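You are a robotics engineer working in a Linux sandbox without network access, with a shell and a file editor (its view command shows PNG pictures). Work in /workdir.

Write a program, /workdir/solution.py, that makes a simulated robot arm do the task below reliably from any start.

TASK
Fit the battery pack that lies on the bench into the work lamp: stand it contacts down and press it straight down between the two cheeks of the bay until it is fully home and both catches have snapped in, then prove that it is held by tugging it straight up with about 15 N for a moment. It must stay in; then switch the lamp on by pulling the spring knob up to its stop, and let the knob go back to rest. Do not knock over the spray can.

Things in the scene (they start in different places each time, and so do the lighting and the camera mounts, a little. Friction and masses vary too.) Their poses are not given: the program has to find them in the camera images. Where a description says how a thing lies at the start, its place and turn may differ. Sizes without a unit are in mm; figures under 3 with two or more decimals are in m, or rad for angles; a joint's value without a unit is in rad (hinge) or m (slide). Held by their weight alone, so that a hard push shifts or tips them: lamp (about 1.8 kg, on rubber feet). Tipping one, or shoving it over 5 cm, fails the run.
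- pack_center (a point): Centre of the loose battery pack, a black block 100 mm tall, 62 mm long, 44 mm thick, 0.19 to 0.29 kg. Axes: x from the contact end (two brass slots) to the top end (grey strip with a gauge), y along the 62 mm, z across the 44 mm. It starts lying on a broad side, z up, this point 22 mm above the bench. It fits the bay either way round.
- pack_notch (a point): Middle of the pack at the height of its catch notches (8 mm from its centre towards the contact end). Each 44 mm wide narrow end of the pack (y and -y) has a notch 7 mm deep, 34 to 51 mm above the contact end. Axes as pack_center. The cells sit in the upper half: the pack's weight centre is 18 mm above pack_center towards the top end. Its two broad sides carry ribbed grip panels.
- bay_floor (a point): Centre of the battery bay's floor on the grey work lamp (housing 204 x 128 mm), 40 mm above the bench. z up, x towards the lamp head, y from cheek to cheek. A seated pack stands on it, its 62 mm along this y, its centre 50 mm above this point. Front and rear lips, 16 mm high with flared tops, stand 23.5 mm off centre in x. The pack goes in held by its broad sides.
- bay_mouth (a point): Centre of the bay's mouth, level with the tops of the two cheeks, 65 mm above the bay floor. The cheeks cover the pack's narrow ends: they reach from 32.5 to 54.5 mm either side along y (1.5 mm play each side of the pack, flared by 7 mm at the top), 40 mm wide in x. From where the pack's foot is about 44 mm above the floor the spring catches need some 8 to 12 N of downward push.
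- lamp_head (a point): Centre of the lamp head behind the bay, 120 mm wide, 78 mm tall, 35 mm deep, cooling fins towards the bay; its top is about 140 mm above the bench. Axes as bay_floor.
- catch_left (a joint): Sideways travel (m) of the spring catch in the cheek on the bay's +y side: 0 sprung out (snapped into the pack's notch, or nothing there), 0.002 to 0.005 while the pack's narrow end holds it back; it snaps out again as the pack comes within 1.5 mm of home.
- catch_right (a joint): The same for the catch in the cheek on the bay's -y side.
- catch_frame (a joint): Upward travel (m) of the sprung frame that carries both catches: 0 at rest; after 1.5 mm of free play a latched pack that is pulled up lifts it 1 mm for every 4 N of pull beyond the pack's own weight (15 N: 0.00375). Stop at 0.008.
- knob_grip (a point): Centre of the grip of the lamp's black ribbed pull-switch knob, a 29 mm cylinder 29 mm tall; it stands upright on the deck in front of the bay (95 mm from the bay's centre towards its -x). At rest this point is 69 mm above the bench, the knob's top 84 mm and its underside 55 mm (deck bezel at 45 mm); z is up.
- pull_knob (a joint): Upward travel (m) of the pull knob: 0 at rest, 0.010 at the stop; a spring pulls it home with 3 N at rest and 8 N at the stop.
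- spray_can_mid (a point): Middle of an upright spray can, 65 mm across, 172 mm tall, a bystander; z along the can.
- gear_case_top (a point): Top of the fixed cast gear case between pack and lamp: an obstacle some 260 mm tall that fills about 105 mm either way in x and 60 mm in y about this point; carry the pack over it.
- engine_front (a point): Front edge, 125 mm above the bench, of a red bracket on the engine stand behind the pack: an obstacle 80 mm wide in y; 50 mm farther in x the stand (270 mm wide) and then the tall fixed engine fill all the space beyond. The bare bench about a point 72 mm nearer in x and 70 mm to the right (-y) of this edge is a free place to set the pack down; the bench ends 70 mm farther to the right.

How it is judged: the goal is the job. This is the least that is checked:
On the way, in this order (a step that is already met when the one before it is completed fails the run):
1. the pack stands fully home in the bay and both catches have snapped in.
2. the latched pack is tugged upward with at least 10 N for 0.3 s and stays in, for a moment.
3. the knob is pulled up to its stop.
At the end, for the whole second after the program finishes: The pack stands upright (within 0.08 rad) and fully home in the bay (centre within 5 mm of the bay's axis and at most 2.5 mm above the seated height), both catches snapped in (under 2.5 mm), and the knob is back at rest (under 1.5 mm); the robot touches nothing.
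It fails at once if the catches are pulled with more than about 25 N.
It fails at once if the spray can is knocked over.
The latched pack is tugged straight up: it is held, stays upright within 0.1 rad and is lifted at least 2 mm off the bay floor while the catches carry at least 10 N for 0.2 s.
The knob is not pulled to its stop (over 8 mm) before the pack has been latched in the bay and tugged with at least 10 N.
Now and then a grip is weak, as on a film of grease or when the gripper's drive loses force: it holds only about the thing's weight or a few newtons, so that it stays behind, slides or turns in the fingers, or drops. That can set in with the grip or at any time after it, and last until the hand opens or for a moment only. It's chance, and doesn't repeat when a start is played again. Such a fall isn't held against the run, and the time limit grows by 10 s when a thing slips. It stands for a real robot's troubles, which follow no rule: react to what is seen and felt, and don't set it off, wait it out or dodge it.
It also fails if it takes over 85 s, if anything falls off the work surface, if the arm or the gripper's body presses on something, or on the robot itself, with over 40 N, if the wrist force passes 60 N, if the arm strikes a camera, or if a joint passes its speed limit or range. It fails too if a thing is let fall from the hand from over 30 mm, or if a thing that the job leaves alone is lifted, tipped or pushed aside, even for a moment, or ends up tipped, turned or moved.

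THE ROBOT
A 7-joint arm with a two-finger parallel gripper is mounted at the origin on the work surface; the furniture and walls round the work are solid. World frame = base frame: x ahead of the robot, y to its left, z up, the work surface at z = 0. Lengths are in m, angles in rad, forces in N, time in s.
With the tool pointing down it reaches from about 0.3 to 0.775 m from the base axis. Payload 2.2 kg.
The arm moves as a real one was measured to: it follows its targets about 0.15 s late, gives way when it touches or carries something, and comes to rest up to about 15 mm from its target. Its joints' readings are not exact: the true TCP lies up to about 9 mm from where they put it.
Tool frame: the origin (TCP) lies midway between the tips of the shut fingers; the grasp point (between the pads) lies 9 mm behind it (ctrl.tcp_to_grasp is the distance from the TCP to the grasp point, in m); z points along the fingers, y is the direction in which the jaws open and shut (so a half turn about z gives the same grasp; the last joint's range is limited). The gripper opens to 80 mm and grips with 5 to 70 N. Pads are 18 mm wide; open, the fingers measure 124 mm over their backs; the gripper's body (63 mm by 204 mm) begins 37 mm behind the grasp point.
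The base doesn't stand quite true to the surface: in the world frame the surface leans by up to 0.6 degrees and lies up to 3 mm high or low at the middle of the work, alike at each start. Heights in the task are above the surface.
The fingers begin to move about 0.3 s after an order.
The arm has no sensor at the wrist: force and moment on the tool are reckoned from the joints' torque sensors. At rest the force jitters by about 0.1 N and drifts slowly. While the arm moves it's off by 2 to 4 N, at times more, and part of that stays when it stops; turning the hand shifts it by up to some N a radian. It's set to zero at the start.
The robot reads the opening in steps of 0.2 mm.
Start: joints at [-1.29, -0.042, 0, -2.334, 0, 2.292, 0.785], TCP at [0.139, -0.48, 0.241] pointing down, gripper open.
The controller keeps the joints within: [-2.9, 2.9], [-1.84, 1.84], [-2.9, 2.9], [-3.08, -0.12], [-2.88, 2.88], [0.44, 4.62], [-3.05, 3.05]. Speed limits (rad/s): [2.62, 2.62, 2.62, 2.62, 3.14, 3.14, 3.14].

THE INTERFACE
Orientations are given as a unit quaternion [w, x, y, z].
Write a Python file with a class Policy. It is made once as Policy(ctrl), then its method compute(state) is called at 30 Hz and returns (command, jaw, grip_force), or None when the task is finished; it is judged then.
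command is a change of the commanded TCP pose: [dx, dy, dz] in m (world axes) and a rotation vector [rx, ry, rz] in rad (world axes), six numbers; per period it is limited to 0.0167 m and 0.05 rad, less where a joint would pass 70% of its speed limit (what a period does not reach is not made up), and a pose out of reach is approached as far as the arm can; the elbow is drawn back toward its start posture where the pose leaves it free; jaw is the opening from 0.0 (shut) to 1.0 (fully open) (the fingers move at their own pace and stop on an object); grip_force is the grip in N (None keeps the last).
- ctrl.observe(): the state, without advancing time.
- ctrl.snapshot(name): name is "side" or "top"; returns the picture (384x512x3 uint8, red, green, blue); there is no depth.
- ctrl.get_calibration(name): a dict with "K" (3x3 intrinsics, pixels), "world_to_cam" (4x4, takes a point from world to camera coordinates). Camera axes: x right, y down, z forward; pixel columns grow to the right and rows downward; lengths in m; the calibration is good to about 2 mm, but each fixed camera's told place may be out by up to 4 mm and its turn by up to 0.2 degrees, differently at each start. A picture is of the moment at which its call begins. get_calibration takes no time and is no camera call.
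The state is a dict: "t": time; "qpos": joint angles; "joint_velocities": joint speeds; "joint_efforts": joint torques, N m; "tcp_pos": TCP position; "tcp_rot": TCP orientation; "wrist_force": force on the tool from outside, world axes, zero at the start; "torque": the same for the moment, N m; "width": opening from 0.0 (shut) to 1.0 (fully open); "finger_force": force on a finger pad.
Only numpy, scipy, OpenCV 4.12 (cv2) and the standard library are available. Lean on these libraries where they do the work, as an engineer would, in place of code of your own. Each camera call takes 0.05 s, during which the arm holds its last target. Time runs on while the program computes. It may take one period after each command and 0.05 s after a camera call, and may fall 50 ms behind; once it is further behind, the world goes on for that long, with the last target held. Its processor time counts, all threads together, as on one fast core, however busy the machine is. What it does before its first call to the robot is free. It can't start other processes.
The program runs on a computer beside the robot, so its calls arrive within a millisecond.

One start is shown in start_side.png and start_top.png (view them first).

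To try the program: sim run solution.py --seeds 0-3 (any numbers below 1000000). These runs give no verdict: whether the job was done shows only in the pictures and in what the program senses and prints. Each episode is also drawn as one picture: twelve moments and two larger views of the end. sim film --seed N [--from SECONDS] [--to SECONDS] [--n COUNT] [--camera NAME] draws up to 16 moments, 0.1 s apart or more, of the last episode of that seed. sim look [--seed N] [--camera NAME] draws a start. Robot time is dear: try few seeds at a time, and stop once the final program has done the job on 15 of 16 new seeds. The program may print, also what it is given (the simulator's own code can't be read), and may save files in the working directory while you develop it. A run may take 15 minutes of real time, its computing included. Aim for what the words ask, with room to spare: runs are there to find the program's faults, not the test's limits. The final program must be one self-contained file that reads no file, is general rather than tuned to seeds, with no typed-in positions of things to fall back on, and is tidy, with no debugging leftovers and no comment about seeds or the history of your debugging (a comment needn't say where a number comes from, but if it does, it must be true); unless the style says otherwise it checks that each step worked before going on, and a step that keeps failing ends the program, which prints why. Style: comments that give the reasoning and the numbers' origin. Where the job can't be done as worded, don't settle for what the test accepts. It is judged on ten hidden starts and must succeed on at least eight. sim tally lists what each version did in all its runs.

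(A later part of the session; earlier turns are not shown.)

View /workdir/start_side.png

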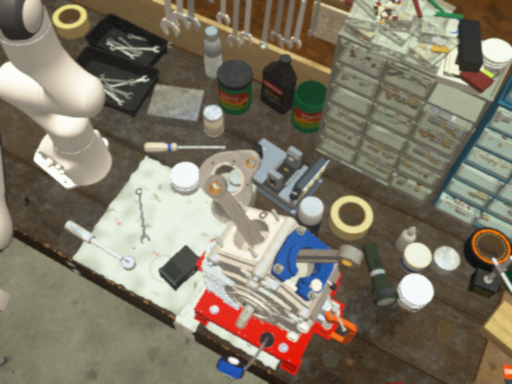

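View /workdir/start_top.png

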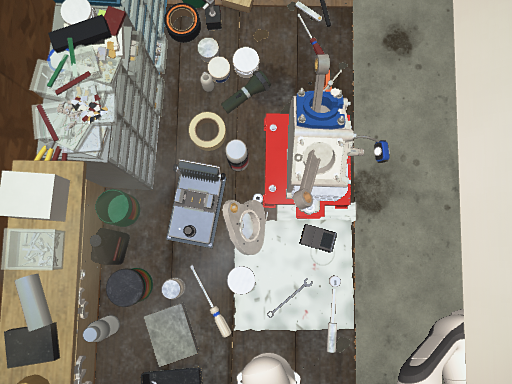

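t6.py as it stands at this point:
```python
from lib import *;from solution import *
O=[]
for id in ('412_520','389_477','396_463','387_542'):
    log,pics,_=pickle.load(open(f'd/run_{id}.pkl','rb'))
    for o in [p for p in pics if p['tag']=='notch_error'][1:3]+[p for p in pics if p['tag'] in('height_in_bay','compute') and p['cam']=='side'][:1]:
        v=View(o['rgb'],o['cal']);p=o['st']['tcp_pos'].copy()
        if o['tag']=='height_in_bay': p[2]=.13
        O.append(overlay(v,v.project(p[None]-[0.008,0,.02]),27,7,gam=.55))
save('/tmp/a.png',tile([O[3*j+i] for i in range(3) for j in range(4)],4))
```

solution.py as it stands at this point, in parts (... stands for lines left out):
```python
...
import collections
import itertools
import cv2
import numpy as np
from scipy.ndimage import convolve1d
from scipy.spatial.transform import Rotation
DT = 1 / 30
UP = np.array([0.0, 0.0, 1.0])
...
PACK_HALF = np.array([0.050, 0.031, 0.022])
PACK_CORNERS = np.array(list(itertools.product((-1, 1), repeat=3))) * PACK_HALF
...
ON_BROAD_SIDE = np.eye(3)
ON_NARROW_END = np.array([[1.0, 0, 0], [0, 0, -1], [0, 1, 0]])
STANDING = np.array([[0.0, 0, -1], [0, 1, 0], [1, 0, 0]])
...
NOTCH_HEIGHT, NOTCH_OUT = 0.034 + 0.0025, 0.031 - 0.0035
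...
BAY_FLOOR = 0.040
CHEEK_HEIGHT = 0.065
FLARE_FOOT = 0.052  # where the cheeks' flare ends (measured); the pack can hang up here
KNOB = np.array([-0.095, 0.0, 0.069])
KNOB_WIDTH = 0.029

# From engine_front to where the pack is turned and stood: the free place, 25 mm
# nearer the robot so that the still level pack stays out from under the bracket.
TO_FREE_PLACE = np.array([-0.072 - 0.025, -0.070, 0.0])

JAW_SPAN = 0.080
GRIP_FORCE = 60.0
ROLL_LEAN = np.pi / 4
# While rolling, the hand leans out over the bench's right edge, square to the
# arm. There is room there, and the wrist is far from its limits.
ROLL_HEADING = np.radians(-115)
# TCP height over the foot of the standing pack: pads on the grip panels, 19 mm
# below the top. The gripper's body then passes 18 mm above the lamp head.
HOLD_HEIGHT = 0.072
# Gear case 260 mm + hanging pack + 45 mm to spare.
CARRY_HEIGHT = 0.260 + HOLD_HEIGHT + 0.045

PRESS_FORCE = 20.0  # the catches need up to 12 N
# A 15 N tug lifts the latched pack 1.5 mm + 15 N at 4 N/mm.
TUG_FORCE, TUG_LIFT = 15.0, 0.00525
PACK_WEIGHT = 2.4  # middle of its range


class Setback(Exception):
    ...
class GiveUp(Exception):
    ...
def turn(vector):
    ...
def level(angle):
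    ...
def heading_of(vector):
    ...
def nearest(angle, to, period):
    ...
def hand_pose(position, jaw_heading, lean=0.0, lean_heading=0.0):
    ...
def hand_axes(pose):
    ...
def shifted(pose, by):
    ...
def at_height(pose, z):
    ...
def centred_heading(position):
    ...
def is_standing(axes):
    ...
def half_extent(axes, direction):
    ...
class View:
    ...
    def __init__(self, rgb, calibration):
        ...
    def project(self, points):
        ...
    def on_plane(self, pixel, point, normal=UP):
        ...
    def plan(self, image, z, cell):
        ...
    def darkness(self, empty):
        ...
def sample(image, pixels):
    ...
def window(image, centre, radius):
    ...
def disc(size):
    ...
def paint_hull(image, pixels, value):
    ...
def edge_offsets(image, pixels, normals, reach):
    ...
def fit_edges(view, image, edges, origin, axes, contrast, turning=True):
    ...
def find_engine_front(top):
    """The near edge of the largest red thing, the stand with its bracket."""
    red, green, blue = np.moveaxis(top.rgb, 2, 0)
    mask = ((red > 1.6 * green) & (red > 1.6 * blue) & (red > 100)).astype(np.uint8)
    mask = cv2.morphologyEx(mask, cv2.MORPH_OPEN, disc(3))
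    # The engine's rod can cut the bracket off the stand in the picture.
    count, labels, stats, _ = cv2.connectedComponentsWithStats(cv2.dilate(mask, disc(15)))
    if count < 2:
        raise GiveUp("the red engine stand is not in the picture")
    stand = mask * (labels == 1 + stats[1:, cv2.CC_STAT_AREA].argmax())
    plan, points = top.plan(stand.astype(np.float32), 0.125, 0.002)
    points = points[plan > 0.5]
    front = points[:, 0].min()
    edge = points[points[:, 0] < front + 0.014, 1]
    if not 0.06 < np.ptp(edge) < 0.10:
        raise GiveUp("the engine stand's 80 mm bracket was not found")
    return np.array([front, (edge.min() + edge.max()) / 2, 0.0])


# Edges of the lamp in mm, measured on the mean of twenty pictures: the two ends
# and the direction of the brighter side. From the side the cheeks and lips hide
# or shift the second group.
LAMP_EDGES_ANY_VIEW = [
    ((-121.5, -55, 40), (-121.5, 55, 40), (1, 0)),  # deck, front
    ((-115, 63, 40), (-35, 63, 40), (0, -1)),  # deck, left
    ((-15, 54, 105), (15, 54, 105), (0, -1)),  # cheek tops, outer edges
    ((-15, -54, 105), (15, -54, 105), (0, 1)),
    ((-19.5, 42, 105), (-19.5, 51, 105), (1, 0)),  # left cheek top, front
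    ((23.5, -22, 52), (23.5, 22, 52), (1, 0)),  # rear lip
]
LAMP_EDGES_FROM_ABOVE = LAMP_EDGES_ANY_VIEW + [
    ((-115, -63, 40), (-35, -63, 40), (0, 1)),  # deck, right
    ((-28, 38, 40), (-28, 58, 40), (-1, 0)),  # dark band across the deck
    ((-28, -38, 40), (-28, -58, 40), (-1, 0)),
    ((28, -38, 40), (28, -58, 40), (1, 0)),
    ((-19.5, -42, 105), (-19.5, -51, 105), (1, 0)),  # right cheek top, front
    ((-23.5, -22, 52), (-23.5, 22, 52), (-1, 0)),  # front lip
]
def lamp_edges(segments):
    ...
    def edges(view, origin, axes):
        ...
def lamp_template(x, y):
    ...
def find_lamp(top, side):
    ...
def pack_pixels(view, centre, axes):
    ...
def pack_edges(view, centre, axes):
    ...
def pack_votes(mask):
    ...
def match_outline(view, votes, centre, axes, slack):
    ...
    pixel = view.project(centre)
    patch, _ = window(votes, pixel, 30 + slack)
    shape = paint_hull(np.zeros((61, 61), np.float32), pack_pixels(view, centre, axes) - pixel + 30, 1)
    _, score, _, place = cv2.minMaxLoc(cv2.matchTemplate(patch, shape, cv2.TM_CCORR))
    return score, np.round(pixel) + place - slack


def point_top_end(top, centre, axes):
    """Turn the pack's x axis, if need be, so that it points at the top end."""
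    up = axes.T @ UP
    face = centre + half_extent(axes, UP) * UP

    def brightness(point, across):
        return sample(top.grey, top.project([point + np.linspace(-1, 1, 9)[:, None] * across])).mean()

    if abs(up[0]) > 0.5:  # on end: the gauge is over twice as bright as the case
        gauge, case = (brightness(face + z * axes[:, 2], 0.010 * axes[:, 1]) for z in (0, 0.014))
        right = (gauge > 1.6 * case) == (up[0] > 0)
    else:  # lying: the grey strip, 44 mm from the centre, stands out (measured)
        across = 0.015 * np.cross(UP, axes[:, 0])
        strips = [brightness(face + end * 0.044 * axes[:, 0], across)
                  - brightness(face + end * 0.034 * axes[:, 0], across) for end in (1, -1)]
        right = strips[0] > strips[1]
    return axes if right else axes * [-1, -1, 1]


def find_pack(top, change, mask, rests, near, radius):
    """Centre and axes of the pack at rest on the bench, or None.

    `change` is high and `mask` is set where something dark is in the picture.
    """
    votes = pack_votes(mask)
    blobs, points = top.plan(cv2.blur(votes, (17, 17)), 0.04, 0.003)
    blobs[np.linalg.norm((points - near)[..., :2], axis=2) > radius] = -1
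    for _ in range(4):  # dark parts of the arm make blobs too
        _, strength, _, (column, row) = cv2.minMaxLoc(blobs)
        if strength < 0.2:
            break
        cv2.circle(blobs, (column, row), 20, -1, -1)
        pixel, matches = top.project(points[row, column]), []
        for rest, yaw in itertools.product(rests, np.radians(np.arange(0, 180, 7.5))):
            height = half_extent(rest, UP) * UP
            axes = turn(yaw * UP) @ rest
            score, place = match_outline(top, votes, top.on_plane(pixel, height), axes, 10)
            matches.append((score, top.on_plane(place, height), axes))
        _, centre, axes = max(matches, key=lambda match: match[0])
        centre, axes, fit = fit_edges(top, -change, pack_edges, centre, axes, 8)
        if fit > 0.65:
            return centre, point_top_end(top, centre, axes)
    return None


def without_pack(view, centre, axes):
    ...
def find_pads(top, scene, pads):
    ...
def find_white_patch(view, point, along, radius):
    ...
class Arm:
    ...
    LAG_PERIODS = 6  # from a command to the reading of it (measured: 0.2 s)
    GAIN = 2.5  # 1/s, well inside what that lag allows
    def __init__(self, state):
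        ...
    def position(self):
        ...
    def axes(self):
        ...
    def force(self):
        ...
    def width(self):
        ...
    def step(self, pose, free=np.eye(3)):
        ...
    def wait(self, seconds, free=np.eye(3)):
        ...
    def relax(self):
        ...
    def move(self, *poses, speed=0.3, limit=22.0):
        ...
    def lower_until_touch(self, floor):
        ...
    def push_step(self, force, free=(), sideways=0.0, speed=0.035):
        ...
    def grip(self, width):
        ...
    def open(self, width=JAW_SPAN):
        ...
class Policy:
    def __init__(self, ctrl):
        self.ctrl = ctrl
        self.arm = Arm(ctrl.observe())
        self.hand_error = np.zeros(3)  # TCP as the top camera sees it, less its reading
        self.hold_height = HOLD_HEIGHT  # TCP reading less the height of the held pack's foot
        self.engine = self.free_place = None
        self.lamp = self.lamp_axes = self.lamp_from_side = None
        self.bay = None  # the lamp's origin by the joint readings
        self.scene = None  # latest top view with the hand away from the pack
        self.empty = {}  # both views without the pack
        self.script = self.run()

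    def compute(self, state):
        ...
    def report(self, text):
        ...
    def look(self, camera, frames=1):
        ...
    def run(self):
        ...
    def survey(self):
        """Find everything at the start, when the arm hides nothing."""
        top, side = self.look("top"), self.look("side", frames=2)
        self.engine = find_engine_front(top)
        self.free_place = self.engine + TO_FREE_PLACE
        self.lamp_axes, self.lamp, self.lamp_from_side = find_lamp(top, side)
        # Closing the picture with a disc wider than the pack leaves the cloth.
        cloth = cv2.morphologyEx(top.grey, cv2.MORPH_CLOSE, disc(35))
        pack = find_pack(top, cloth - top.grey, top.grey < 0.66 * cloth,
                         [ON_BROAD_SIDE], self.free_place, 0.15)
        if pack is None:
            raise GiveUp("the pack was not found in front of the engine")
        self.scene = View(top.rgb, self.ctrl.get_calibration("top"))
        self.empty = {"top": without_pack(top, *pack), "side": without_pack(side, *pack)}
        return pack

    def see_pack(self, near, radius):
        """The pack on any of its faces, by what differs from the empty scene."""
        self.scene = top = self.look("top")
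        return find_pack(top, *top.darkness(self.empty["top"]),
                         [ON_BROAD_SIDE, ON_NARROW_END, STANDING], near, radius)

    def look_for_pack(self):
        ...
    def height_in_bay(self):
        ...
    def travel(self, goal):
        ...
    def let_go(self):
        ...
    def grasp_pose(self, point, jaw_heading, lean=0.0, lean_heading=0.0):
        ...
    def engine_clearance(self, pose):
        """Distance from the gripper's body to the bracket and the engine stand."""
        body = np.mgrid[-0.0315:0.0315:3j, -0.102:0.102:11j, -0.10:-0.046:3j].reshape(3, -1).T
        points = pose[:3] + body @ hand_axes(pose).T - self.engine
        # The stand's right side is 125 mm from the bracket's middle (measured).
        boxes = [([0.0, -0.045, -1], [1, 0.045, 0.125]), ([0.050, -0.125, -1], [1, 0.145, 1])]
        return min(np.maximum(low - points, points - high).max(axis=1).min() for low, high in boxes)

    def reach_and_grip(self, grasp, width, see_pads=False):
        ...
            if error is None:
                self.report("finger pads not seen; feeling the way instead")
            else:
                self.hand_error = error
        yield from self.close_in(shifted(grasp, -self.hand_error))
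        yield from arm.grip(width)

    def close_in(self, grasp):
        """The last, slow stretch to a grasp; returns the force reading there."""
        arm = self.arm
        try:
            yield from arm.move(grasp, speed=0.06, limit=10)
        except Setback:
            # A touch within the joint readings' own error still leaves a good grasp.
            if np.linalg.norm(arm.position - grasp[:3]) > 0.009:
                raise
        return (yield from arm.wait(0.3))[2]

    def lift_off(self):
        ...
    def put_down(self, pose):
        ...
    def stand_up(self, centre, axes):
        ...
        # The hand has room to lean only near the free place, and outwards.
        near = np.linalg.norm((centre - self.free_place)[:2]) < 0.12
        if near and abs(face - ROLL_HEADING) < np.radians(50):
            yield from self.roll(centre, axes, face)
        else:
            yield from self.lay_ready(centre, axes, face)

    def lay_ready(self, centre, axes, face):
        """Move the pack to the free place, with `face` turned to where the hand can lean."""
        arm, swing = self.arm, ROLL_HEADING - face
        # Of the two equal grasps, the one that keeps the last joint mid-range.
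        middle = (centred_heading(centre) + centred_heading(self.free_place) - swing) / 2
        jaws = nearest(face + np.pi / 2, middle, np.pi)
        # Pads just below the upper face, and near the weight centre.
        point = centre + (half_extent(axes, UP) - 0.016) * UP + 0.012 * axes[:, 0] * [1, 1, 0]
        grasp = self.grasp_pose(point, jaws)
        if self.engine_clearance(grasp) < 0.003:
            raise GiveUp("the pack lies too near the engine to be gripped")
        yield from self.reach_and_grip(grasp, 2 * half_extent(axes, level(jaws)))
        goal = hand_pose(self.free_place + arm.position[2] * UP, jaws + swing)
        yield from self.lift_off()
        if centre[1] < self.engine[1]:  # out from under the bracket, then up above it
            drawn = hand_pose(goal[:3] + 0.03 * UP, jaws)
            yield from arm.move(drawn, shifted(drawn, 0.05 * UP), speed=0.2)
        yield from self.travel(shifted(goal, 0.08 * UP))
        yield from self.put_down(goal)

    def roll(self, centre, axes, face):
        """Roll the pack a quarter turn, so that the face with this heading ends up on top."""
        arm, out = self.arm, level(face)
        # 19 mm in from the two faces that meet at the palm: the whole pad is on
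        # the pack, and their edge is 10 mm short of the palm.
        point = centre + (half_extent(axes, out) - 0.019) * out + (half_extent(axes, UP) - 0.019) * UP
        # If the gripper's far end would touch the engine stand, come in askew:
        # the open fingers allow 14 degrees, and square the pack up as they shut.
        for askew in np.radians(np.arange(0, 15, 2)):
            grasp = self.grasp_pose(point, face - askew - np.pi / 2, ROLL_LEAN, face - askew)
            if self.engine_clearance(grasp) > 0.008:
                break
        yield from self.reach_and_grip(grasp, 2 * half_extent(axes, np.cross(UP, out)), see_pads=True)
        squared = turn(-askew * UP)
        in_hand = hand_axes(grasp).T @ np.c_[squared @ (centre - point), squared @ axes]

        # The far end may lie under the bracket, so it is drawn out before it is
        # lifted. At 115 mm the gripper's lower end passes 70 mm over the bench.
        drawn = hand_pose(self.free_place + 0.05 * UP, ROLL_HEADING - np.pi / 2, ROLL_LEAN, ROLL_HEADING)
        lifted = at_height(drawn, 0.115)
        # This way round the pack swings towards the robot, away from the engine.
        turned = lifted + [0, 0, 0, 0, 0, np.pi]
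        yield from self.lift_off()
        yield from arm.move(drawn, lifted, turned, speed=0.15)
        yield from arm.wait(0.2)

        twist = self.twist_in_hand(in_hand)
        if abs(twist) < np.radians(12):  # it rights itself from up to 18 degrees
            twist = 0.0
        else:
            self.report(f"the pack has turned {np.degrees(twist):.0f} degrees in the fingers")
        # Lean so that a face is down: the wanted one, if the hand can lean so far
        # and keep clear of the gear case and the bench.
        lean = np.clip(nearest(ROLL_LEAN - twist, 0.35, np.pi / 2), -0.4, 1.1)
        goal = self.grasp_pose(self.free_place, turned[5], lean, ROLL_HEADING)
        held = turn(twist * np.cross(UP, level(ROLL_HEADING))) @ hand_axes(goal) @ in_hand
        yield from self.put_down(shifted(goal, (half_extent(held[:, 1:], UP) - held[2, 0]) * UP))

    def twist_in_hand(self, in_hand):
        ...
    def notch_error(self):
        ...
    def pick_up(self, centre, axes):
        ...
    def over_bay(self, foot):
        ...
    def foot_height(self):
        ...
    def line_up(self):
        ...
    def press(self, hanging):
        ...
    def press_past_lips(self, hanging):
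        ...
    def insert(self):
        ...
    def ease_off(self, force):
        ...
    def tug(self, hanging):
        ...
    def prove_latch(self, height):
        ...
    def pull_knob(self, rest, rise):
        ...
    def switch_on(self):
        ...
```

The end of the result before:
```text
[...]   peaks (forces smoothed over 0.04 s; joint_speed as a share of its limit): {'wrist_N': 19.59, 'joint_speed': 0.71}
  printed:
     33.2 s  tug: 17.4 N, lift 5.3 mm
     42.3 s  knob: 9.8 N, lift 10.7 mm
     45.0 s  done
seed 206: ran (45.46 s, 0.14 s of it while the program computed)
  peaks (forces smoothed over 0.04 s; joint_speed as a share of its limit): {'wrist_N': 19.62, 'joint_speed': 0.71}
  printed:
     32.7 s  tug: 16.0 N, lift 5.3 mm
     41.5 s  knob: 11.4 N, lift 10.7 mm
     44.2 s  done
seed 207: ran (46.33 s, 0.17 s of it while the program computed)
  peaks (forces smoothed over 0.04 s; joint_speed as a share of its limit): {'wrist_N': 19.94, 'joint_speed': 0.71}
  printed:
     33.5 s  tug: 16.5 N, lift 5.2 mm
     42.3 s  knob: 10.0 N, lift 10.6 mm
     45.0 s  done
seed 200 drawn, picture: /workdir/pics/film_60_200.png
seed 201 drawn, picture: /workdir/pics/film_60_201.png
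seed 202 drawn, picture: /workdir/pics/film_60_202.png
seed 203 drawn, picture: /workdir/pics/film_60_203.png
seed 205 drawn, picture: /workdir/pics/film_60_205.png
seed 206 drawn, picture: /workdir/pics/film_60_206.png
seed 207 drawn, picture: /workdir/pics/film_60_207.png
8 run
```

```bash
cd /workdir; sim look --seed 204 --camera top; cat probe.py; cat lib.py
cat solution.py > dbg.py; cat >> dbg.py <<'EOF'
import pickle as _pk
_P=Policy
class Policy(_P):
    def compute(s,st):
        o={n:([s.ctrl.snapshot(n)],s.ctrl.get_calibration(n)) for n in('top','side')}
        p=s.survey();print(p[0],np.degrees(heading_of(p[1][:,0])),s.engine,s.lamp)
        _pk.dump(o,open('d/s204.pkl','wb'))
EOF
sim run dbg.py --seeds 204
```

```text
picture: /workdir/pics/look_3.png
import numpy as np, cv2, pickle, time, os
class Policy:
    def __init__(s,c):
        s.c=c
        out={}
        for n in ('side','top'):
            out[n]=[c.snapshot(n) for _ in range(3)]; out[n+'_cal']=c.get_calibration(n)
        out['st']=c.observe()
        k=len([f for f in os.listdir('d') if f.startswith('start')])
        pickle.dump(out,open(f'd/start_{time.time():.3f}.pkl','wb'))
        np.set_printoptions(precision=4,suppress=True)
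    def compute(s,st): return None
import numpy as np, cv2, pickle, glob
def starts(): return [pickle.load(open(f,'rb')) for f in sorted(glob.glob('/workdir/d/start_*.pkl'))]
def proj(cal,P):
    P=np.asarray(P,float);T=cal['world_to_cam'];c=P@T[:3,:3].T+T[:3,3];u=c@cal['K'].T;return u[...,:2]/u[...,2:]
def ortho(img,cal,x0,x1,y0,y1,z,res):
    xs=np.arange(x1,x0,-res);ys=np.arange(y1,y0,-res)
    X,Y=np.meshgrid(xs,ys,indexing='ij');uv=proj(cal,np.stack([X,Y,np.full_like(X,z)],-1)).astype(np.float32)
    return cv2.remap(img,uv[...,0],uv[...,1],cv2.INTER_CUBIC)
def tile(ims,n):
    while len(ims)%n: ims.append(np.zeros_like(ims[0]))
    return np.vstack([np.hstack(ims[i:i+n]) for i in range(0,len(ims),n)])
def save(f,im): cv2.imwrite(f,im[...,::-1])
def ray(cal,uv):
    T=np.linalg.inv(cal['world_to_cam']);d=T[:3,:3]@np.linalg.solve(cal['K'],[uv[0],uv[1],1]);return T[:3,3],d/np.linalg.norm(d)
def onz(cal,uv,z):
    o,d=ray(cal,uv);return o+d*(z-o[2])/d[2]
def tri(s,a,b):
    (o1,d1),(o2,d2)=ray(s['top_cal'],a),ray(s['side_cal'],b)
    t=np.linalg.lstsq(np.c_[d1,-d2],o2-o1,rcond=None)[0];p,q=o1+d1*t[0],o2+d2*t[1]
    return ((p+q)/2).round(4),round(np.linalg.norm(p-q),4)
def overlay(view,uv,r=30,f=7,c=None,gam=.7):
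    u,v=(uv.mean(0) if c is None else c).round().astype(int)
    im=cv2.getRectSubPix((255*(view.rgb/255)**gam).astype(np.uint8),(2*r+1,2*r+1),(float(u),float(v)))
    im=cv2.resize(im,None,fx=f,fy=f,interpolation=cv2.INTER_CUBIC)
    for a in uv: cv2.circle(im,tuple(((a-[u-r,v-r]+.5)*f).round().astype(int).tolist()),1,(0,255,0),-1)
    return im
def plot(series,t=None,w=1500,h=260,name=''):
    Y=np.array(series,float);Y=Y.reshape(len(Y),-1);t=np.arange(len(Y)) if t is None else np.array(t)
    im=np.full((h,w,3),255,np.uint8);lo,hi=np.nanmin(Y),np.nanmax(Y)+1e-9
    X=lambda a:(60+(a-t[0])/(t[-1]-t[0])*(w-70));Z=lambda a:(h-20-(a-lo)/(hi-lo)*(h-30))
    def ticks(a,b,n):
        s=10**np.floor(np.log10((b-a)/n));s*=[k for k in (1,2,5,10) if k*s>=(b-a)/n][0];return np.arange(np.ceil(a/s)*s,b,s)
    for y in ticks(lo,hi,8): cv2.line(im,(60,int(Z(y))),(w,int(Z(y))),(220,)*3);cv2.putText(im,'%.4g'%round(y,6),(2,int(Z(y))+4),0,.4,(0,0,0))
    for x in ticks(t[0],t[-1],30): cv2.line(im,(int(X(x)),0),(int(X(x)),h-20),(220,)*3);cv2.putText(im,'%.4g'%x,(int(X(x))-8,h-5),0,.4,(0,0,0))
    C=[(220,0,0),(0,160,0),(0,0,255),(200,140,0),(170,0,170),(0,170,170),(0,0,0)]
    for k in range(Y.shape[1]): cv2.polylines(im,[np.c_[X(t),Z(Y[:,k])].round().astype(np.int32)],False,C[k%7],1,cv2.LINE_AA)
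    cv2.putText(im,name,(70,15),0,.5,(0,0,0));return im
seed 204: ran (1.66 s, 0.11 s of it while the program computed)
  peaks (forces smoothed over 0.04 s; joint_speed as a share of its limit): {'wrist_N': 0.05, 'joint_speed': 0.0}
  printed:
    [ 0.46970608 -0.11130683  0.022     ] -102.86677356890709 [ 0.468 -0.112  0.   ] [0.53248228 0.24465354 0.        ]
1 run
```

View /workdir/pics/look_3.png

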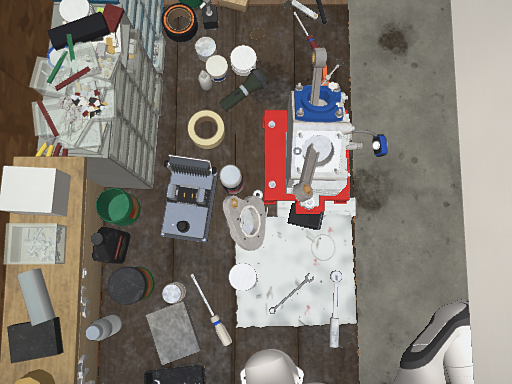

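```bash
cd /workdir; cat > t204.py <<'EOF'
from lib import *;from solution import *
np.set_printoptions(precision=3,suppress=True,linewidth=200)
o=pickle.load(open('d/s204.pkl','rb'))
def go(top,side):
    e=find_engine_front(top);cloth = cv2.morphologyEx(top.grey, cv2.MORPH_CLOSE, disc(35))
    p=find_pack(top, cloth - top.grey, top.grey < 0.66 * cloth,[ON_BROAD_SIDE], e+TO_FREE_PLACE, 0.15)
    c,a=p;face=c+.022*UP;across=.015*np.cross(UP,a[:,0])
    b=lambda x:sample(top.grey, top.project([face+x*a[:,0] + np.linspace(-1, 1, 9)[:, None] * across])).mean()
    print((c-e)[:2],e[:2],round(np.degrees(heading_of(a[:,0]))),[round(b(x)) for x in(.044,.034,-.034,-.044)],'fit %.2f'%fit_edges(top,top.grey-cloth,pack_edges,c,a,8)[2])
    return p
top,side=[View(o[n][0][0],o[n][1]) for n in('top','side')]
c,a=go(top,side);print(top.eye,side.eye)
save('/tmp/a.png',np.hstack([overlay(v,v.project(pack_edges(v,c,a)[0][::2]),r=40,f=8) for v in(top,side)]))
for s in starts(): go(*[View(s[n][0],s[n+'_cal']) for n in ('top','side')])
for f in sorted(glob.glob('d/run_*'),key=os.path.getmtime)[-12:] if (os:=__import__('os')) else 0:
    log,pics,notes=pickle.load(open(f,'rb'));go(*[View(q['rgb'],q['cal']) for q in pics[:2]])
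EOF
sed -i 's/ if (os:=__import__(.os.)) else 0//; 1s/^/import os;/' t204.py; python3 t204.py
```

View /tmp/a.png

```text
[0.002 0.001] [ 0.468 -0.112] -103 [97, 54, 71, 53] fit 0.72
[0.33  0.049 1.484] [ 0.786 -0.51   1.329]
[-0.038 -0.037] [ 0.468 -0.108] -116 [108, 56, 60, 63] fit 0.97
[-0.051 -0.028] [ 0.464 -0.102] -120 [93, 52, 58, 59] fit 1.00
[-0.077 -0.068] [ 0.466 -0.111] -146 [133, 55, 98, 98] fit 1.00
[-0.065 -0.081] [ 0.462 -0.104] -130 [105, 45, 70, 72] fit 0.99
[-0.076 -0.071] [ 0.464 -0.107] -152 [123, 46, 98, 95] fit 0.99
[-0.068 -0.044] [ 0.468 -0.107] -136 [102, 46, 54, 55] fit 1.00
[-0.05  -0.039] [ 0.466 -0.108] -114 [110, 44, 85, 89] fit 1.00
[-0.069 -0.048] [ 0.464 -0.109] -107 [113, 78, 98, 101] fit 1.00
[-0.061 -0.038] [ 0.464 -0.111] -139 [104, 48, 81, 81] fit 0.99
[-0.057 -0.038] [ 0.47  -0.107] -138 [108, 51, 80, 83] fit 1.00
[-0.055 -0.043] [ 0.466 -0.105] -130 [115, 72, 88, 86] fit 1.00
[-0.087 -0.082] [ 0.464 -0.104] -104 [116, 44, 89, 93] fit 1.00
[-0.042 -0.054] [ 0.458 -0.107] -149 [96, 49, 50, 47] fit 0.99
[-0.029 -0.069] [ 0.474 -0.106] -126 [126, 72, 100, 101] fit 0.95
[-0.071 -0.06 ] [ 0.462 -0.103] -106 [120, 49, 78, 77] fit 1.00
[-0.054 -0.067] [ 0.46  -0.111] -114 [111, 49, 76, 79] fit 1.00
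[-0.07 -0.08] [ 0.466 -0.105] -133 [135, 74, 123, 123] fit 1.00
[-0.071 -0.046] [ 0.462 -0.106] -107 [113, 74, 87, 90] fit 1.00
[-0.046 -0.049] [ 0.466 -0.102] -116 [100, 53, 65, 67] fit 0.98
[-0.066 -0.08 ] [ 0.468 -0.103] -121 [110, 52, 80, 80] fit 0.99
[-0.076 -0.071] [ 0.464 -0.107] -152 [123, 46, 98, 95] fit 0.99
[-0.065 -0.052] [ 0.466 -0.108] -142 [124, 48, 78, 77] fit 0.99
[-0.027 -0.078] [ 0.466 -0.099] -121 [110, 49, 77, 80] fit 0.99
[-0.055 -0.009] [ 0.466 -0.115] -94 [132, 85, 108, 111] fit 1.00
[-0.047 -0.055] [ 0.47  -0.105] -109 [126, 73, 86, 90] fit 1.00
[-0.023 -0.079] [ 0.462 -0.109] -121 [122, 50, 76, 76] fit 0.98
[-0.072 -0.058] [ 0.468 -0.103] -99 [109, 45, 87, 94] fit 1.00
[-0.048 -0.068] [ 0.462 -0.111] -122 [111, 49, 67, 68] fit 1.00
[-0.054 -0.055] [ 0.464 -0.112] -137 [108, 49, 54, 51] fit 0.98
[-0.051 -0.028] [ 0.464 -0.102] -120 [92, 52, 58, 59] fit 1.00
[-0.068 -0.044] [ 0.468 -0.107] -136 [102, 46, 54, 55] fit 1.00
[-0.038 -0.037] [ 0.468 -0.108] -116 [107, 56, 60, 63] fit 0.97
```

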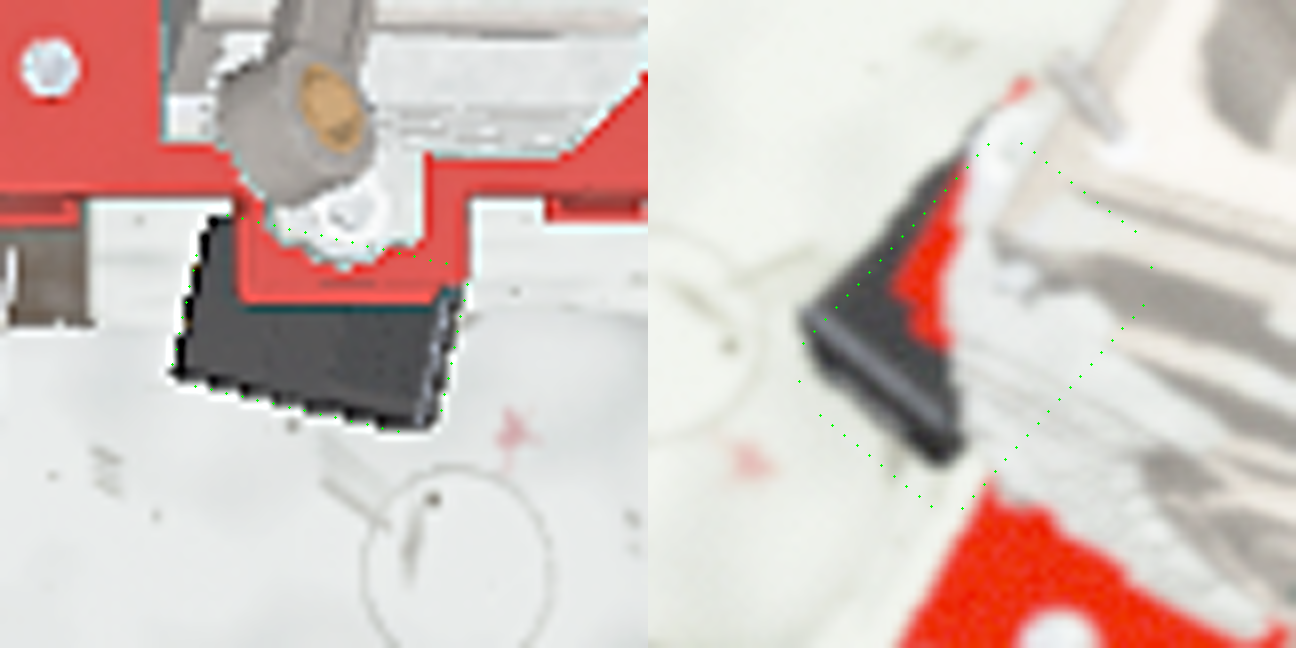

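```bash
cd /workdir; sed -i 's/range(3)/range(2)/' probe.py; time sim run probe.py --seeds 300-363 2>&1 | tail -3
cat > dist.py <<'EOF'
import os;from lib import *;from solution import *
np.set_printoptions(precision=3,suppress=True,linewidth=200)
class C:
    tcp_to_grasp=.0088
    def __init__(s,o): s.o=o;s.k=0
    def observe(s): return s.o['st']
    def snapshot(s,n): s.k+=1;return s.o[n][s.k%2]
    def get_calibration(s,n): return s.o[n+'_cal']
def clear(P,c,a):
    face=nearest(heading_of(a[:,0]),ROLL_HEADING,2*np.pi);pt=c+.031*level(face)+.003*UP
    for k in np.radians(np.arange(0,15,2)):
        g=P.engine_clearance(P.grasp_pose(pt,face-k-np.pi/2,ROLL_LEAN,face-k))
        if g>.008: break
    return round(np.degrees(k)),round(g*1e3)
if __name__=='__main__':
  R=[]
  for i,o in enumerate(starts()):
    P=Policy(C(o))
    try: c,a=P.survey()
    except GiveUp as e: print(i,e);continue
    R.append((i,*((c-P.engine)[:2]*1e3).round().astype(int).tolist(),round(np.degrees(heading_of(a[:,0]))),*clear(P,c,a)))
  for r in sorted(R,key=lambda r:r[1]): print(r)
EOF
python3 dist.py
```

```text
seed 363: ran (1.5 s)
  peaks (forces smoothed over 0.04 s; joint_speed as a share of its limit): {'wrist_N': 0.05, 'joint_speed': 0.0}
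64 run
54 the pack was not found in front of the engine
(11, -87, -82, -104, 0, 47)
(78, -83, -72, -116, 0, 57)
(2, -77, -68, -146, 0, 83)
(4, -76, -71, -152, 0, 88)
(59, -76, -81, -123, 0, 60)
(55, -74, -63, -137, 0, 72)
(74, -72, -69, -115, 0, 44)
(14, -71, -60, -106, 0, 32)
(17, -71, -46, -107, 0, 34)
(16, -70, -80, -133, 0, 70)
(26, -70, -86, -141, 0, 83)
(30, -70, -84, -112, 0, 39)
(82, -70, -76, -107, 0, 33)
(7, -69, -48, -107, 0, 31)
(5, -68, -44, -136, 0, 65)
(47, -68, -82, -121, 0, 49)
(40, -67, -50, -132, 0, 60)
(41, -67, -32, -104, 0, 27)
(19, -66, -80, -121, 0, 47)
(50, -66, -42, -127, 0, 54)
(3, -65, -81, -130, 0, 60)
(27, -65, -61, -101, 0, 21)
(34, -65, -75, -127, 0, 54)
(39, -64, -20, -120, 0, 36)
(73, -63, -43, -133, 0, 57)
(52, -62, -70, -148, 0, 78)
(8, -61, -38, -139, 0, 60)
(23, -61, -45, -102, 0, 18)
(51, -61, -38, -137, 0, 58)
(72, -61, -31, -112, 0, 29)
(29, -60, -30, -108, 0, 23)
(70, -60, -74, -123, 0, 44)
(76, -59, -26, -136, 0, 49)
(36, -58, -60, -109, 0, 23)
(38, -58, -20, -89, 12, 9)
(66, -58, -35, -95, 0, 9)
(9, -57, -38, -138, 0, 56)
(60, -56, -40, -151, 0, 66)
(68, -56, -85, -110, 0, 28)
(10, -55, -43, -130, 0, 49)
(20, -55, -59, -115, 0, 28)
(21, -55, -57, -124, 0, 41)
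(22, -55, -89, -160, 0, 81)
(33, -55, -71, -107, 0, 18)
(49, -55, -86, -102, 0, 16)
(64, -55, -49, -125, 0, 42)
(15, -54, -67, -114, 0, 25)
(25, -54, -69, -126, 0, 42)
(57, -54, -43, -113, 0, 24)
(80, -54, -76, -110, 0, 20)
(69, -53, -15, -94, 12, 8)
(53, -52, -56, -131, 0, 49)
(79, -52, -54, -136, 0, 57)
(1, -51, -28, -120, 0, 31)
(6, -50, -39, -114, 0, 21)
(58, -49, -30, -111, 0, 16)
(65, -49, -14, -108, 0, 13)
(24, -48, -89, -161, 0, 75)
(61, -48, -58, -109, 0, 13)
(62, -48, 3, -100, 10, 8)
(48, -47, 2, -94, 14, 3)
(18, -46, -49, -116, 0, 21)
(56, -46, -76, -142, 0, 61)
(81, -45, -3, -121, 0, 20)
(44, -44, -75, -104, 0, 9)
(37, -43, -28, -128, 0, 33)
(12, -42, -54, -149, 0, 61)
(46, -42, -70, -136, 0, 47)
(83, -41, -67, -100, 10, 11)
(0, -38, -37, -116, 0, 12)
(32, -37, -73, -123, 0, 33)
(28, -35, -73, -123, 0, 33)
(67, -35, -45, -144, 0, 52)
(71, -32, -58, -137, 0, 38)
(31, -30, -36, -146, 0, 44)
(13, -29, -69, -126, 0, 32)
(63, -27, -74, -130, 0, 37)
(35, -25, -4, -104, 14, -5)
(75, -23, -66, -127, 0, 29)
(45, -21, 5, -112, 14, 3)
(42, -20, -75, -128, 0, 28)
(77, -19, -62, -134, 0, 33)
(43, -17, 8, -102, 14, -15)

real	2m36.392s
user	0m0.042s
sys	0m0.013s
```

```bash
cd /workdir; cat > v.py <<'EOF'
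from lib import *;from solution import *
S=starts();O=[];O2=[]
for i in (54,43,35,48):
    s=S[i];top,side=[View(s[n][0],s[n+'_cal']) for n in ('top','side')];e=find_engine_front(top)
    O.append(overlay(top,np.zeros((0,2)),r=45,f=4,c=top.project(e+[0,-.02,.04])));O2.append(overlay(side,np.zeros((0,2)),r=45,f=4,c=side.project(e+[0,-.02,.04])))
save('/tmp/a.png',tile(O+O2,4))
EOF
python3 v.py; sim film --help 2>&1 | head -20; sim look --help | head
```

View /tmp/a.png

View /workdir/pics/film_60_201.png

```text
usage: sim film [-h] [--seed SEED] [--from START] [--to STOP] [--n N]
                [--camera CAMERA]

options:
  -h, --help       show this help message and exit
  --seed SEED
  --from START
  --to STOP
  --n N
  --camera CAMERA
usage: sim look [-h] [--seed SEED] [--camera CAMERA]

options:
  -h, --help       show this help message and exit
  --seed SEED
  --camera CAMERA
```

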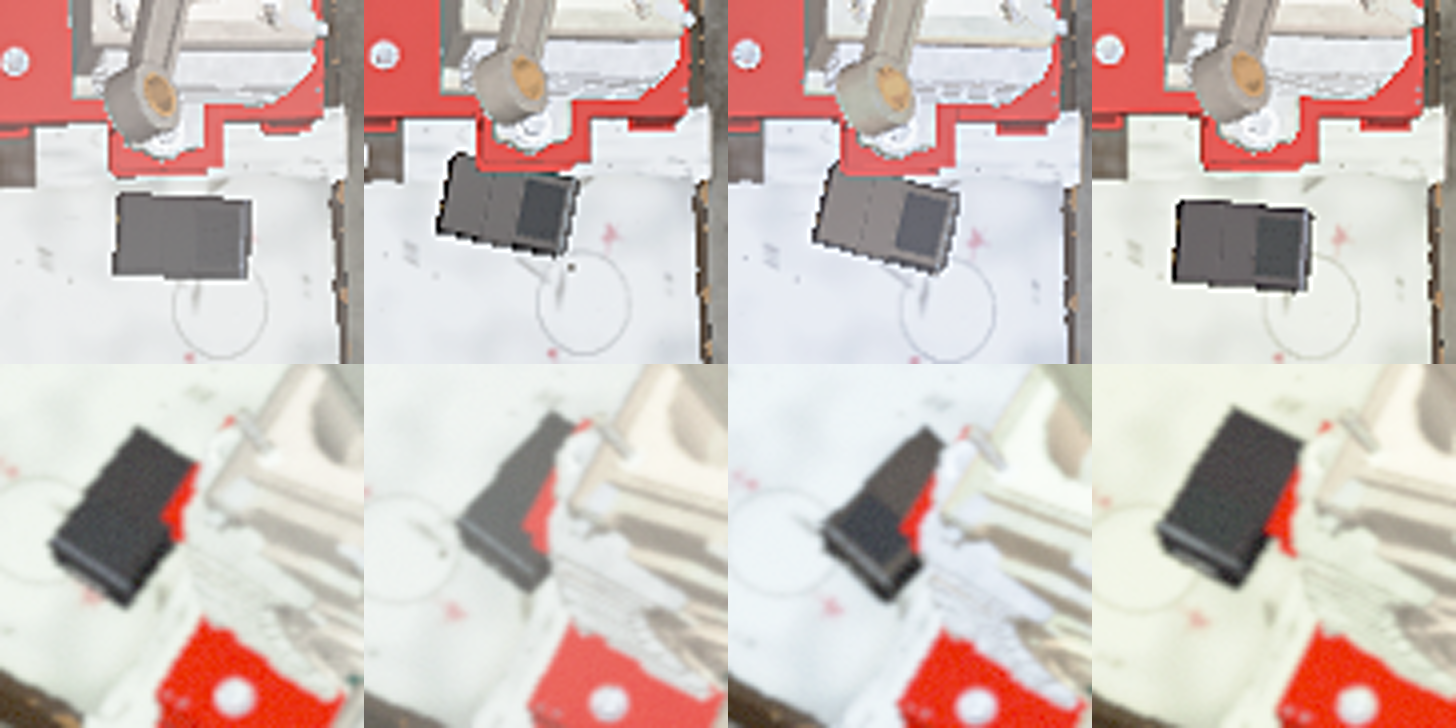

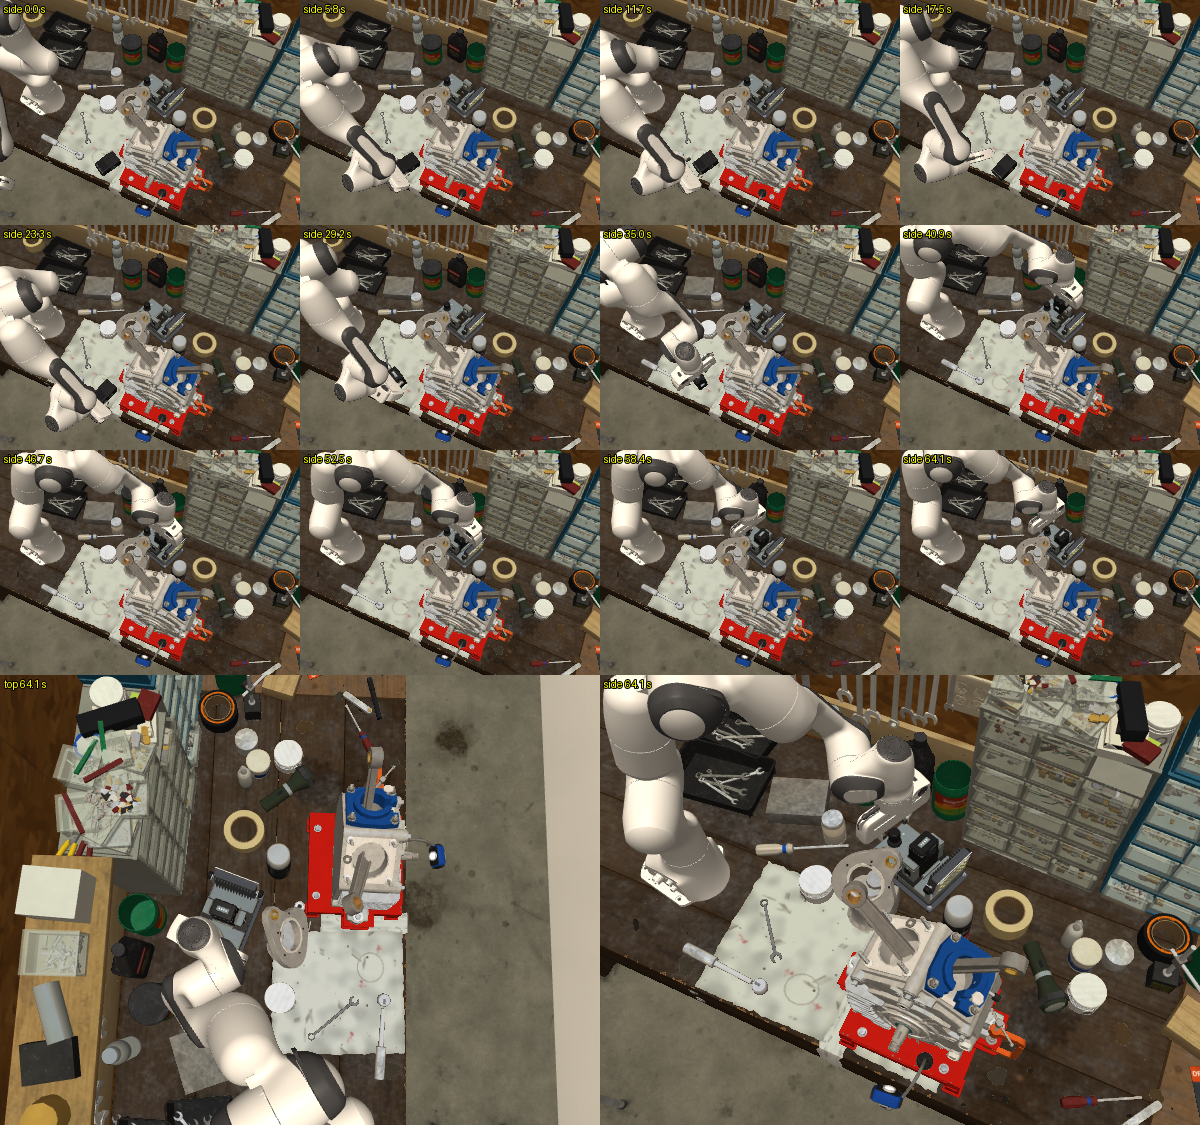

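```bash
cd /workdir; cat > v2.py <<'EOF'
from lib import *;import solution as M;from solution import *
np.set_printoptions(precision=3,suppress=True,linewidth=200)
S=starts();s=S[54];f0=M.fit_edges;O=[]
def fe(v,im,ed,o,a,*k,**kw):
    r=f0(v,im,ed,o,a,*k,**kw);print(o,round(np.degrees(heading_of(a[:,0]))),'->',r[0],round(np.degrees(heading_of(r[1][:,0]))),r[2]);O.append(overlay(v,v.project(pack_edges(v,*r[:2])[0][::2]),r=45,f=4));return r
M.fit_edges=fe
for k in (1,0):
    top=View(s['top'][k],s['top_cal']);e=find_engine_front(top);cloth = cv2.morphologyEx(top.grey, cv2.MORPH_CLOSE, disc(35))
    m=top.grey < 0.66 * cloth
    print(find_pack(top, cloth - top.grey, m,[ON_BROAD_SIDE], e+TO_FREE_PLACE, 0.15))
    for im in (cloth,m*255.,(pack_votes(m)+1)*127):
        v=View(np.dstack([im]*3),s['top_cal']);O.append(overlay(v,np.zeros((0,2)),r=45,f=4,c=top.project(e+[0,-.02,.04])))
    break
save('/tmp/a.png',tile(O,4))
EOF
python3 v2.py
```

View /tmp/a.png

```text
[ 0.451 -0.123  0.022] 172 -> [ 0.45  -0.115  0.022] 174 0.4777777777777778
[ 0.451 -0.12   0.022] 172 -> [ 0.45  -0.115  0.022] 174 0.4888888888888889
[ 0.491 -0.121  0.022] 0 -> [ 0.494 -0.111  0.022] 5 0.24444444444444444
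[ 0.534 -0.2    0.022] 112 -> [ 0.533 -0.196  0.022] 114 0.32222222222222224
None
```

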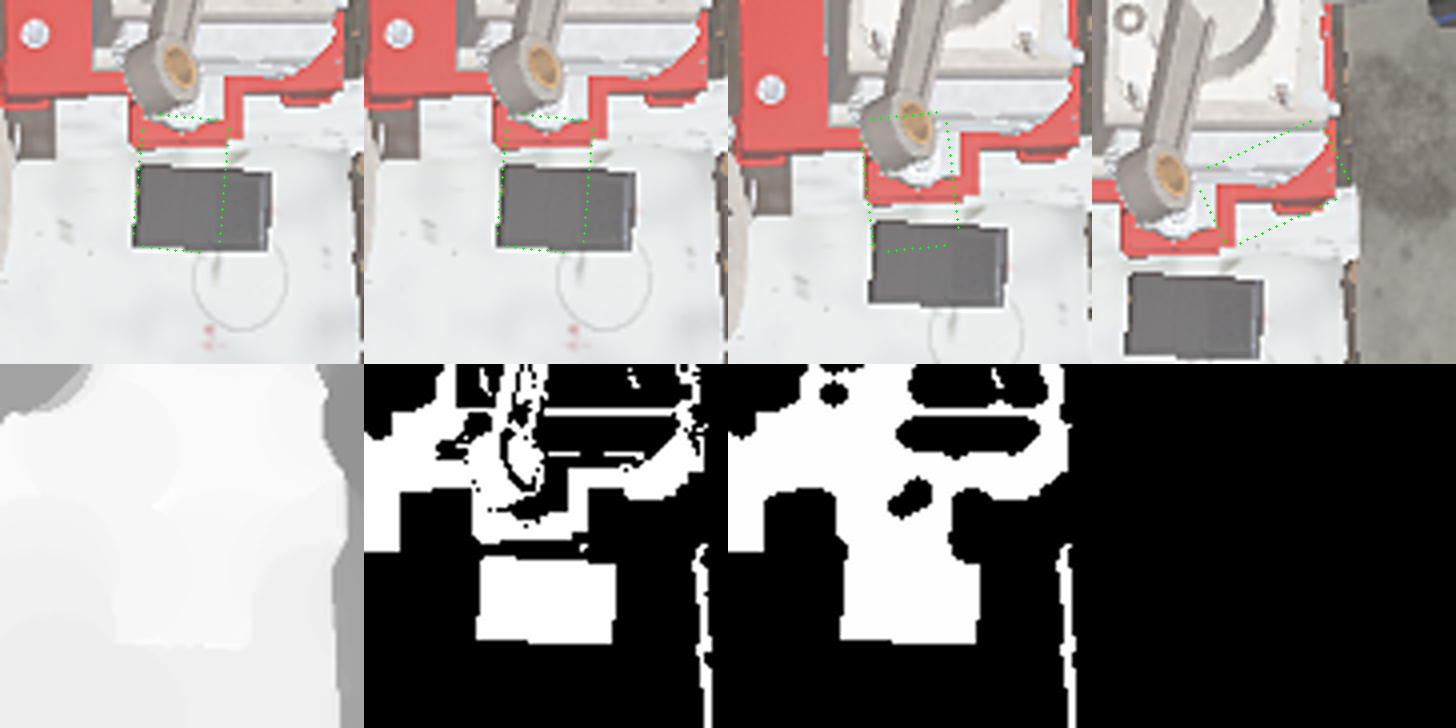

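```bash
cd /workdir; cat > e10.py <<'EOF'
exec(open('ed.py').read())
rep('''TO_FREE_PLACE = np.array([-0.072 - 0.025, -0.070, 0.0])
''','''TO_FREE_PLACE = np.array([-0.072 - 0.025, -0.070, 0.0])
# The bracket, 5 mm wider each side, and the stand with the engine, as boxes from
# engine_front. The stand's right side is 125 mm from the bracket's middle (measured).
BRACKET_TOP = 0.125
ENGINE_BOXES = [([0.0, -0.045, -1], [0.3, 0.045, BRACKET_TOP]), ([0.050, -0.125, -1], [0.3, 0.145, 1])]
ENGINE_MARGIN = 0.008  # the least room left between them and the gripper's body
''')
rep("top.plan(stand.astype(np.float32), 0.125, 0.002)","top.plan(stand.astype(np.float32), BRACKET_TOP, 0.002)")
rep('''

# Edges of the lamp in mm''','''

def hidden_by_engine(top, engine):
    """1 where the bracket or the stand hides the bench from above, else 0."""
    hidden = np.zeros(top.grey.shape, np.float32)
    for low, high in ENGINE_BOXES:
        corners = list(itertools.product((low[0], high[0]), (low[1], high[1]), [BRACKET_TOP]))
        paint_hull(hidden, top.project(engine + corners), 1)
    return cv2.dilate(hidden, disc(3))


# Edges of the lamp in mm''')
rep('def point_top_end(top, centre, axes):','def point_top_end(top, hidden, centre, axes):')
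rep('''        return sample(top.grey, top.project([point + np.linspace(-1, 1, 9)[:, None] * across])).mean()
''','''        pixels = top.project([point + np.linspace(-1, 1, 9)[:, None] * across])
        return np.average(sample(top.grey, pixels), weights=1.001 - sample(hidden, pixels))
''')
rep('def find_pack(top, change, mask, rests, near, radius):','def find_pack(top, hidden, change, mask, rests, near, radius):')
rep('''is in the picture.
    """
    votes = pack_votes(mask)
''','''is in the picture.
    The pack may lie half under the bracket, so hidden pixels count neither way.
    """
    def visible_edges(view, centre, axes):
        points, normals = pack_edges(view, centre, axes)
        seen = sample(hidden, view.project([points]))[0] == 0
        seen[0] |= not seen.any()
        return points[seen], normals[seen]

    votes = pack_votes(mask * (1 - hidden)) * (1 - hidden)
''')
rep('''        seen = sample(hidden, view.project([points]))[0] == 0
        seen[0] |= not seen.any()
        return points[seen], normals[seen]
''','''        seen = sample(hidden, view.project([points]))[0] == 0
        return (points[seen], normals[seen]) if seen.mean() > 0.4 else (points, normals)
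''')
rep("fit_edges(top, -change, pack_edges, centre, axes, 8)","fit_edges(top, -change, visible_edges, centre, axes, 8)")
rep("return centre, point_top_end(top, centre, axes)","return centre, point_top_end(top, hidden, centre, axes)")
rep("self.engine = self.free_place = None","self.engine = self.hidden = self.free_place = None")
rep('''        self.free_place = self.engine + TO_FREE_PLACE
''','''        self.hidden = hidden_by_engine(top, self.engine)
        self.free_place = self.engine + TO_FREE_PLACE
''')
rep("find_pack(top, cloth - top.grey,","find_pack(top, self.hidden, cloth - top.grey,")
rep("find_pack(top, *top.darkness","find_pack(top, self.hidden, *top.darkness")
between("        # The stand's right side is 125 mm from the bracket's middle (measured).\n        boxes","    def close_in(",'''        return min(np.maximum(low - points, points - high).max(axis=1).min() for low, high in ENGINE_BOXES)

    def approach(self, goal, see_pads):
        """Stop 70 mm short of a pose given as the top camera sees it."""
        arm, back = self.arm, -0.07 * hand_axes(goal)[:, 2]
        yield from self.travel(shifted(goal, back - self.hand_error))
        yield from arm.wait(0.4)
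        if see_pads:
            # What shows of a pad is its upper edge, 9 mm off the finger's middle
            # and about 8 mm thick (measured).
            upper = arm.axes[:, 0] * np.sign(arm.axes[2, 0])
            pads = (arm.position - self.ctrl.tcp_to_grasp * arm.axes[:, 2] + 0.009 * upper
                    + np.outer([1, -1], (arm.width / 2 + 0.004) * arm.axes[:, 1]))
            error = find_pads(self.look("top"), self.scene, pads)
            if error is None:
                self.report("finger pads not seen; feeling the way instead")
            else:
                self.hand_error = error

    def reach_and_grip(self, grasp, width, see_pads=False):
        """Come to a grasp along the fingers, and shut them."""
        yield from self.approach(grasp, see_pads)
        yield from self.close_in(shifted(grasp, -self.hand_error))
        yield from self.arm.grip(width)

''')
rep('''    def lay_ready(self''','''    def draw_out(self, centre, axes):
        """Drag the pack away from the engine, with the shut fingertips on its back."""
        arm, lean, lean_heading = self.arm, np.radians(55), np.radians(-150)
        self.report("the pack is too near the engine to be gripped; drawing it out")
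        # Over the weight centre the pack follows without spinning. Leaning towards
        # the robot keeps the gripper's body in front of the bracket.
        point = centre + 0.018 * axes[:, 0] * [1, 1, 0] + half_extent(axes, UP) * UP
        # The leaning fingertip's lower edge is 7 mm under the TCP; 16 mm more cover the errors.
        above = hand_pose(point + 0.023 * UP, lean_heading - np.pi / 2, lean, lean_heading)
        above[0] -= max(ENGINE_MARGIN - self.engine_clearance(above), 0.0)
        if point[0] - above[0] > 0.018:  # nearer its edge the pack would tip
            raise GiveUp("the pack lies too far under the engine to be drawn out")
        yield from self.approach(above, see_pads=True)
        arm.jaw = 0.0
        yield from self.close_in(shifted(above, -self.hand_error))
        rest = arm.force[2]
        yield from arm.lower_until_touch(arm.position[2] - 0.032)
        for _ in range(round(0.060 / 0.04 / DT)):  # 60 mm at 40 mm/s
            yield from arm.push_step(rest + DRAG_FORCE, sideways=[-0.04 * DT, 0, 0])
        yield from arm.relax()
        yield from arm.move(shifted(arm.pose, 0.05 * UP), speed=0.15)
        arm.jaw = 1.0

    def lay_ready(self''')
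rep('''            if self.engine_clearance(grasp) > 0.008:
                break
''','''            if self.engine_clearance(grasp) > ENGINE_MARGIN:
                break
        else:
            yield from self.draw_out(centre, axes)
            return
''')
rep('''PRESS_FORCE = 20.0''','''DRAG_FORCE = 10.0  # some four times the pack's weight, so that the fingers' friction wins
PRESS_FORCE = 20.0''')
open('solution.py','w').write(s)
EOF
python3 dist.py > dist_old.txt; python3 e10.py && python3 dist.py > dist_new.txt; diff dist_old.txt dist_new.txt
cat > t204.py <<'EOF'
from dist import *
o=pickle.load(open('d/s204.pkl','rb'));S=starts()
for k in range(6):
    r=np.random.default_rng(k);d={'st':S[0]['st']}
    for n in o: d[n]=[np.clip(o[n][0][0]+r.normal(0,2,(384,512,3)),0,255)]*2;d[n+'_cal']=o[n][1]
    P=Policy(C(d));c,a=P.survey();print(c-P.engine,np.degrees(heading_of(a[:,0])),clear(P,c,a))
for lh in(-145,-150,-155,-160,-165):
  print(lh,P.engine_clearance(hand_pose(c+.018*a[:,0]+.045*UP,np.radians(lh-90),np.radians(55),np.radians(lh))))
for f in glob.glob('d/run_*'):
    log,_,_=pickle.load(open(f,'rb'));Q=np.array([x['qpos'] for x in log[:150]]);R=log[120]['refR'];print(round(np.degrees(heading_of(-R[:,2]))),Q[:,6].max().round(2),Q[:,3].min().round(2),end=' | ')
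EOF
python3 t204.py
```

```text
1d0
< 54 the pack was not found in front of the engine
67c66
< (37, -43, -28, -128, 0, 33)
---
> (37, -43, -28, -128, 0, 34)
71c70,71
< (0, -38, -37, -116, 0, 12)
---
> (54, -40, -23, -94, 14, -3)
> (0, -38, -37, -117, 0, 12)
75,76c75
< (71, -32, -58, -137, 0, 38)
< (31, -30, -36, -146, 0, 44)
---
> (71, -31, -58, -137, 0, 38)
77a77
> (31, -29, -36, -146, 0, 44)
83,84c83,84
< (77, -19, -62, -134, 0, 33)
< (43, -17, 8, -102, 14, -15)
---
> (77, -18, -62, -135, 0, 33)
> (43, -17, 8, -102, 14, -16)
[0.002 0.001 0.022] -103.37901895926872 (14, -33)
[0.002 0.001 0.022] -103.37672579647842 (14, -33)
[0.002 0.001 0.022] -103.37877685556559 (14, -33)
[0.002 0.001 0.022] -103.38446938531787 (14, -33)
[0.002 0.001 0.022] -103.3659995595358 (14, -33)
[0.002 0.001 0.022] -103.39316759853367 (14, -33)
-145 0.006708200818267063
-150 0.009128503082759476
-155 0.011497162472627498
-160 0.013796152059678712
-165 0.01600797514498775
-116 1.34 -2.45 | -120 1.29 -2.52 | -121 1.37 -2.43 | -142 1.24 -2.67 | -109 1.35 -2.39 | -102 1.32 -2.41 | -137 1.27 -2.59 | -99 1.3 -2.37 | -146 1.23 -2.69 | -136 1.25 -2.63 | -152 1.2 -2.74 | -122 1.33 -2.45 | -121 1.38 -2.4 | -130 1.3 -2.52 |
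```

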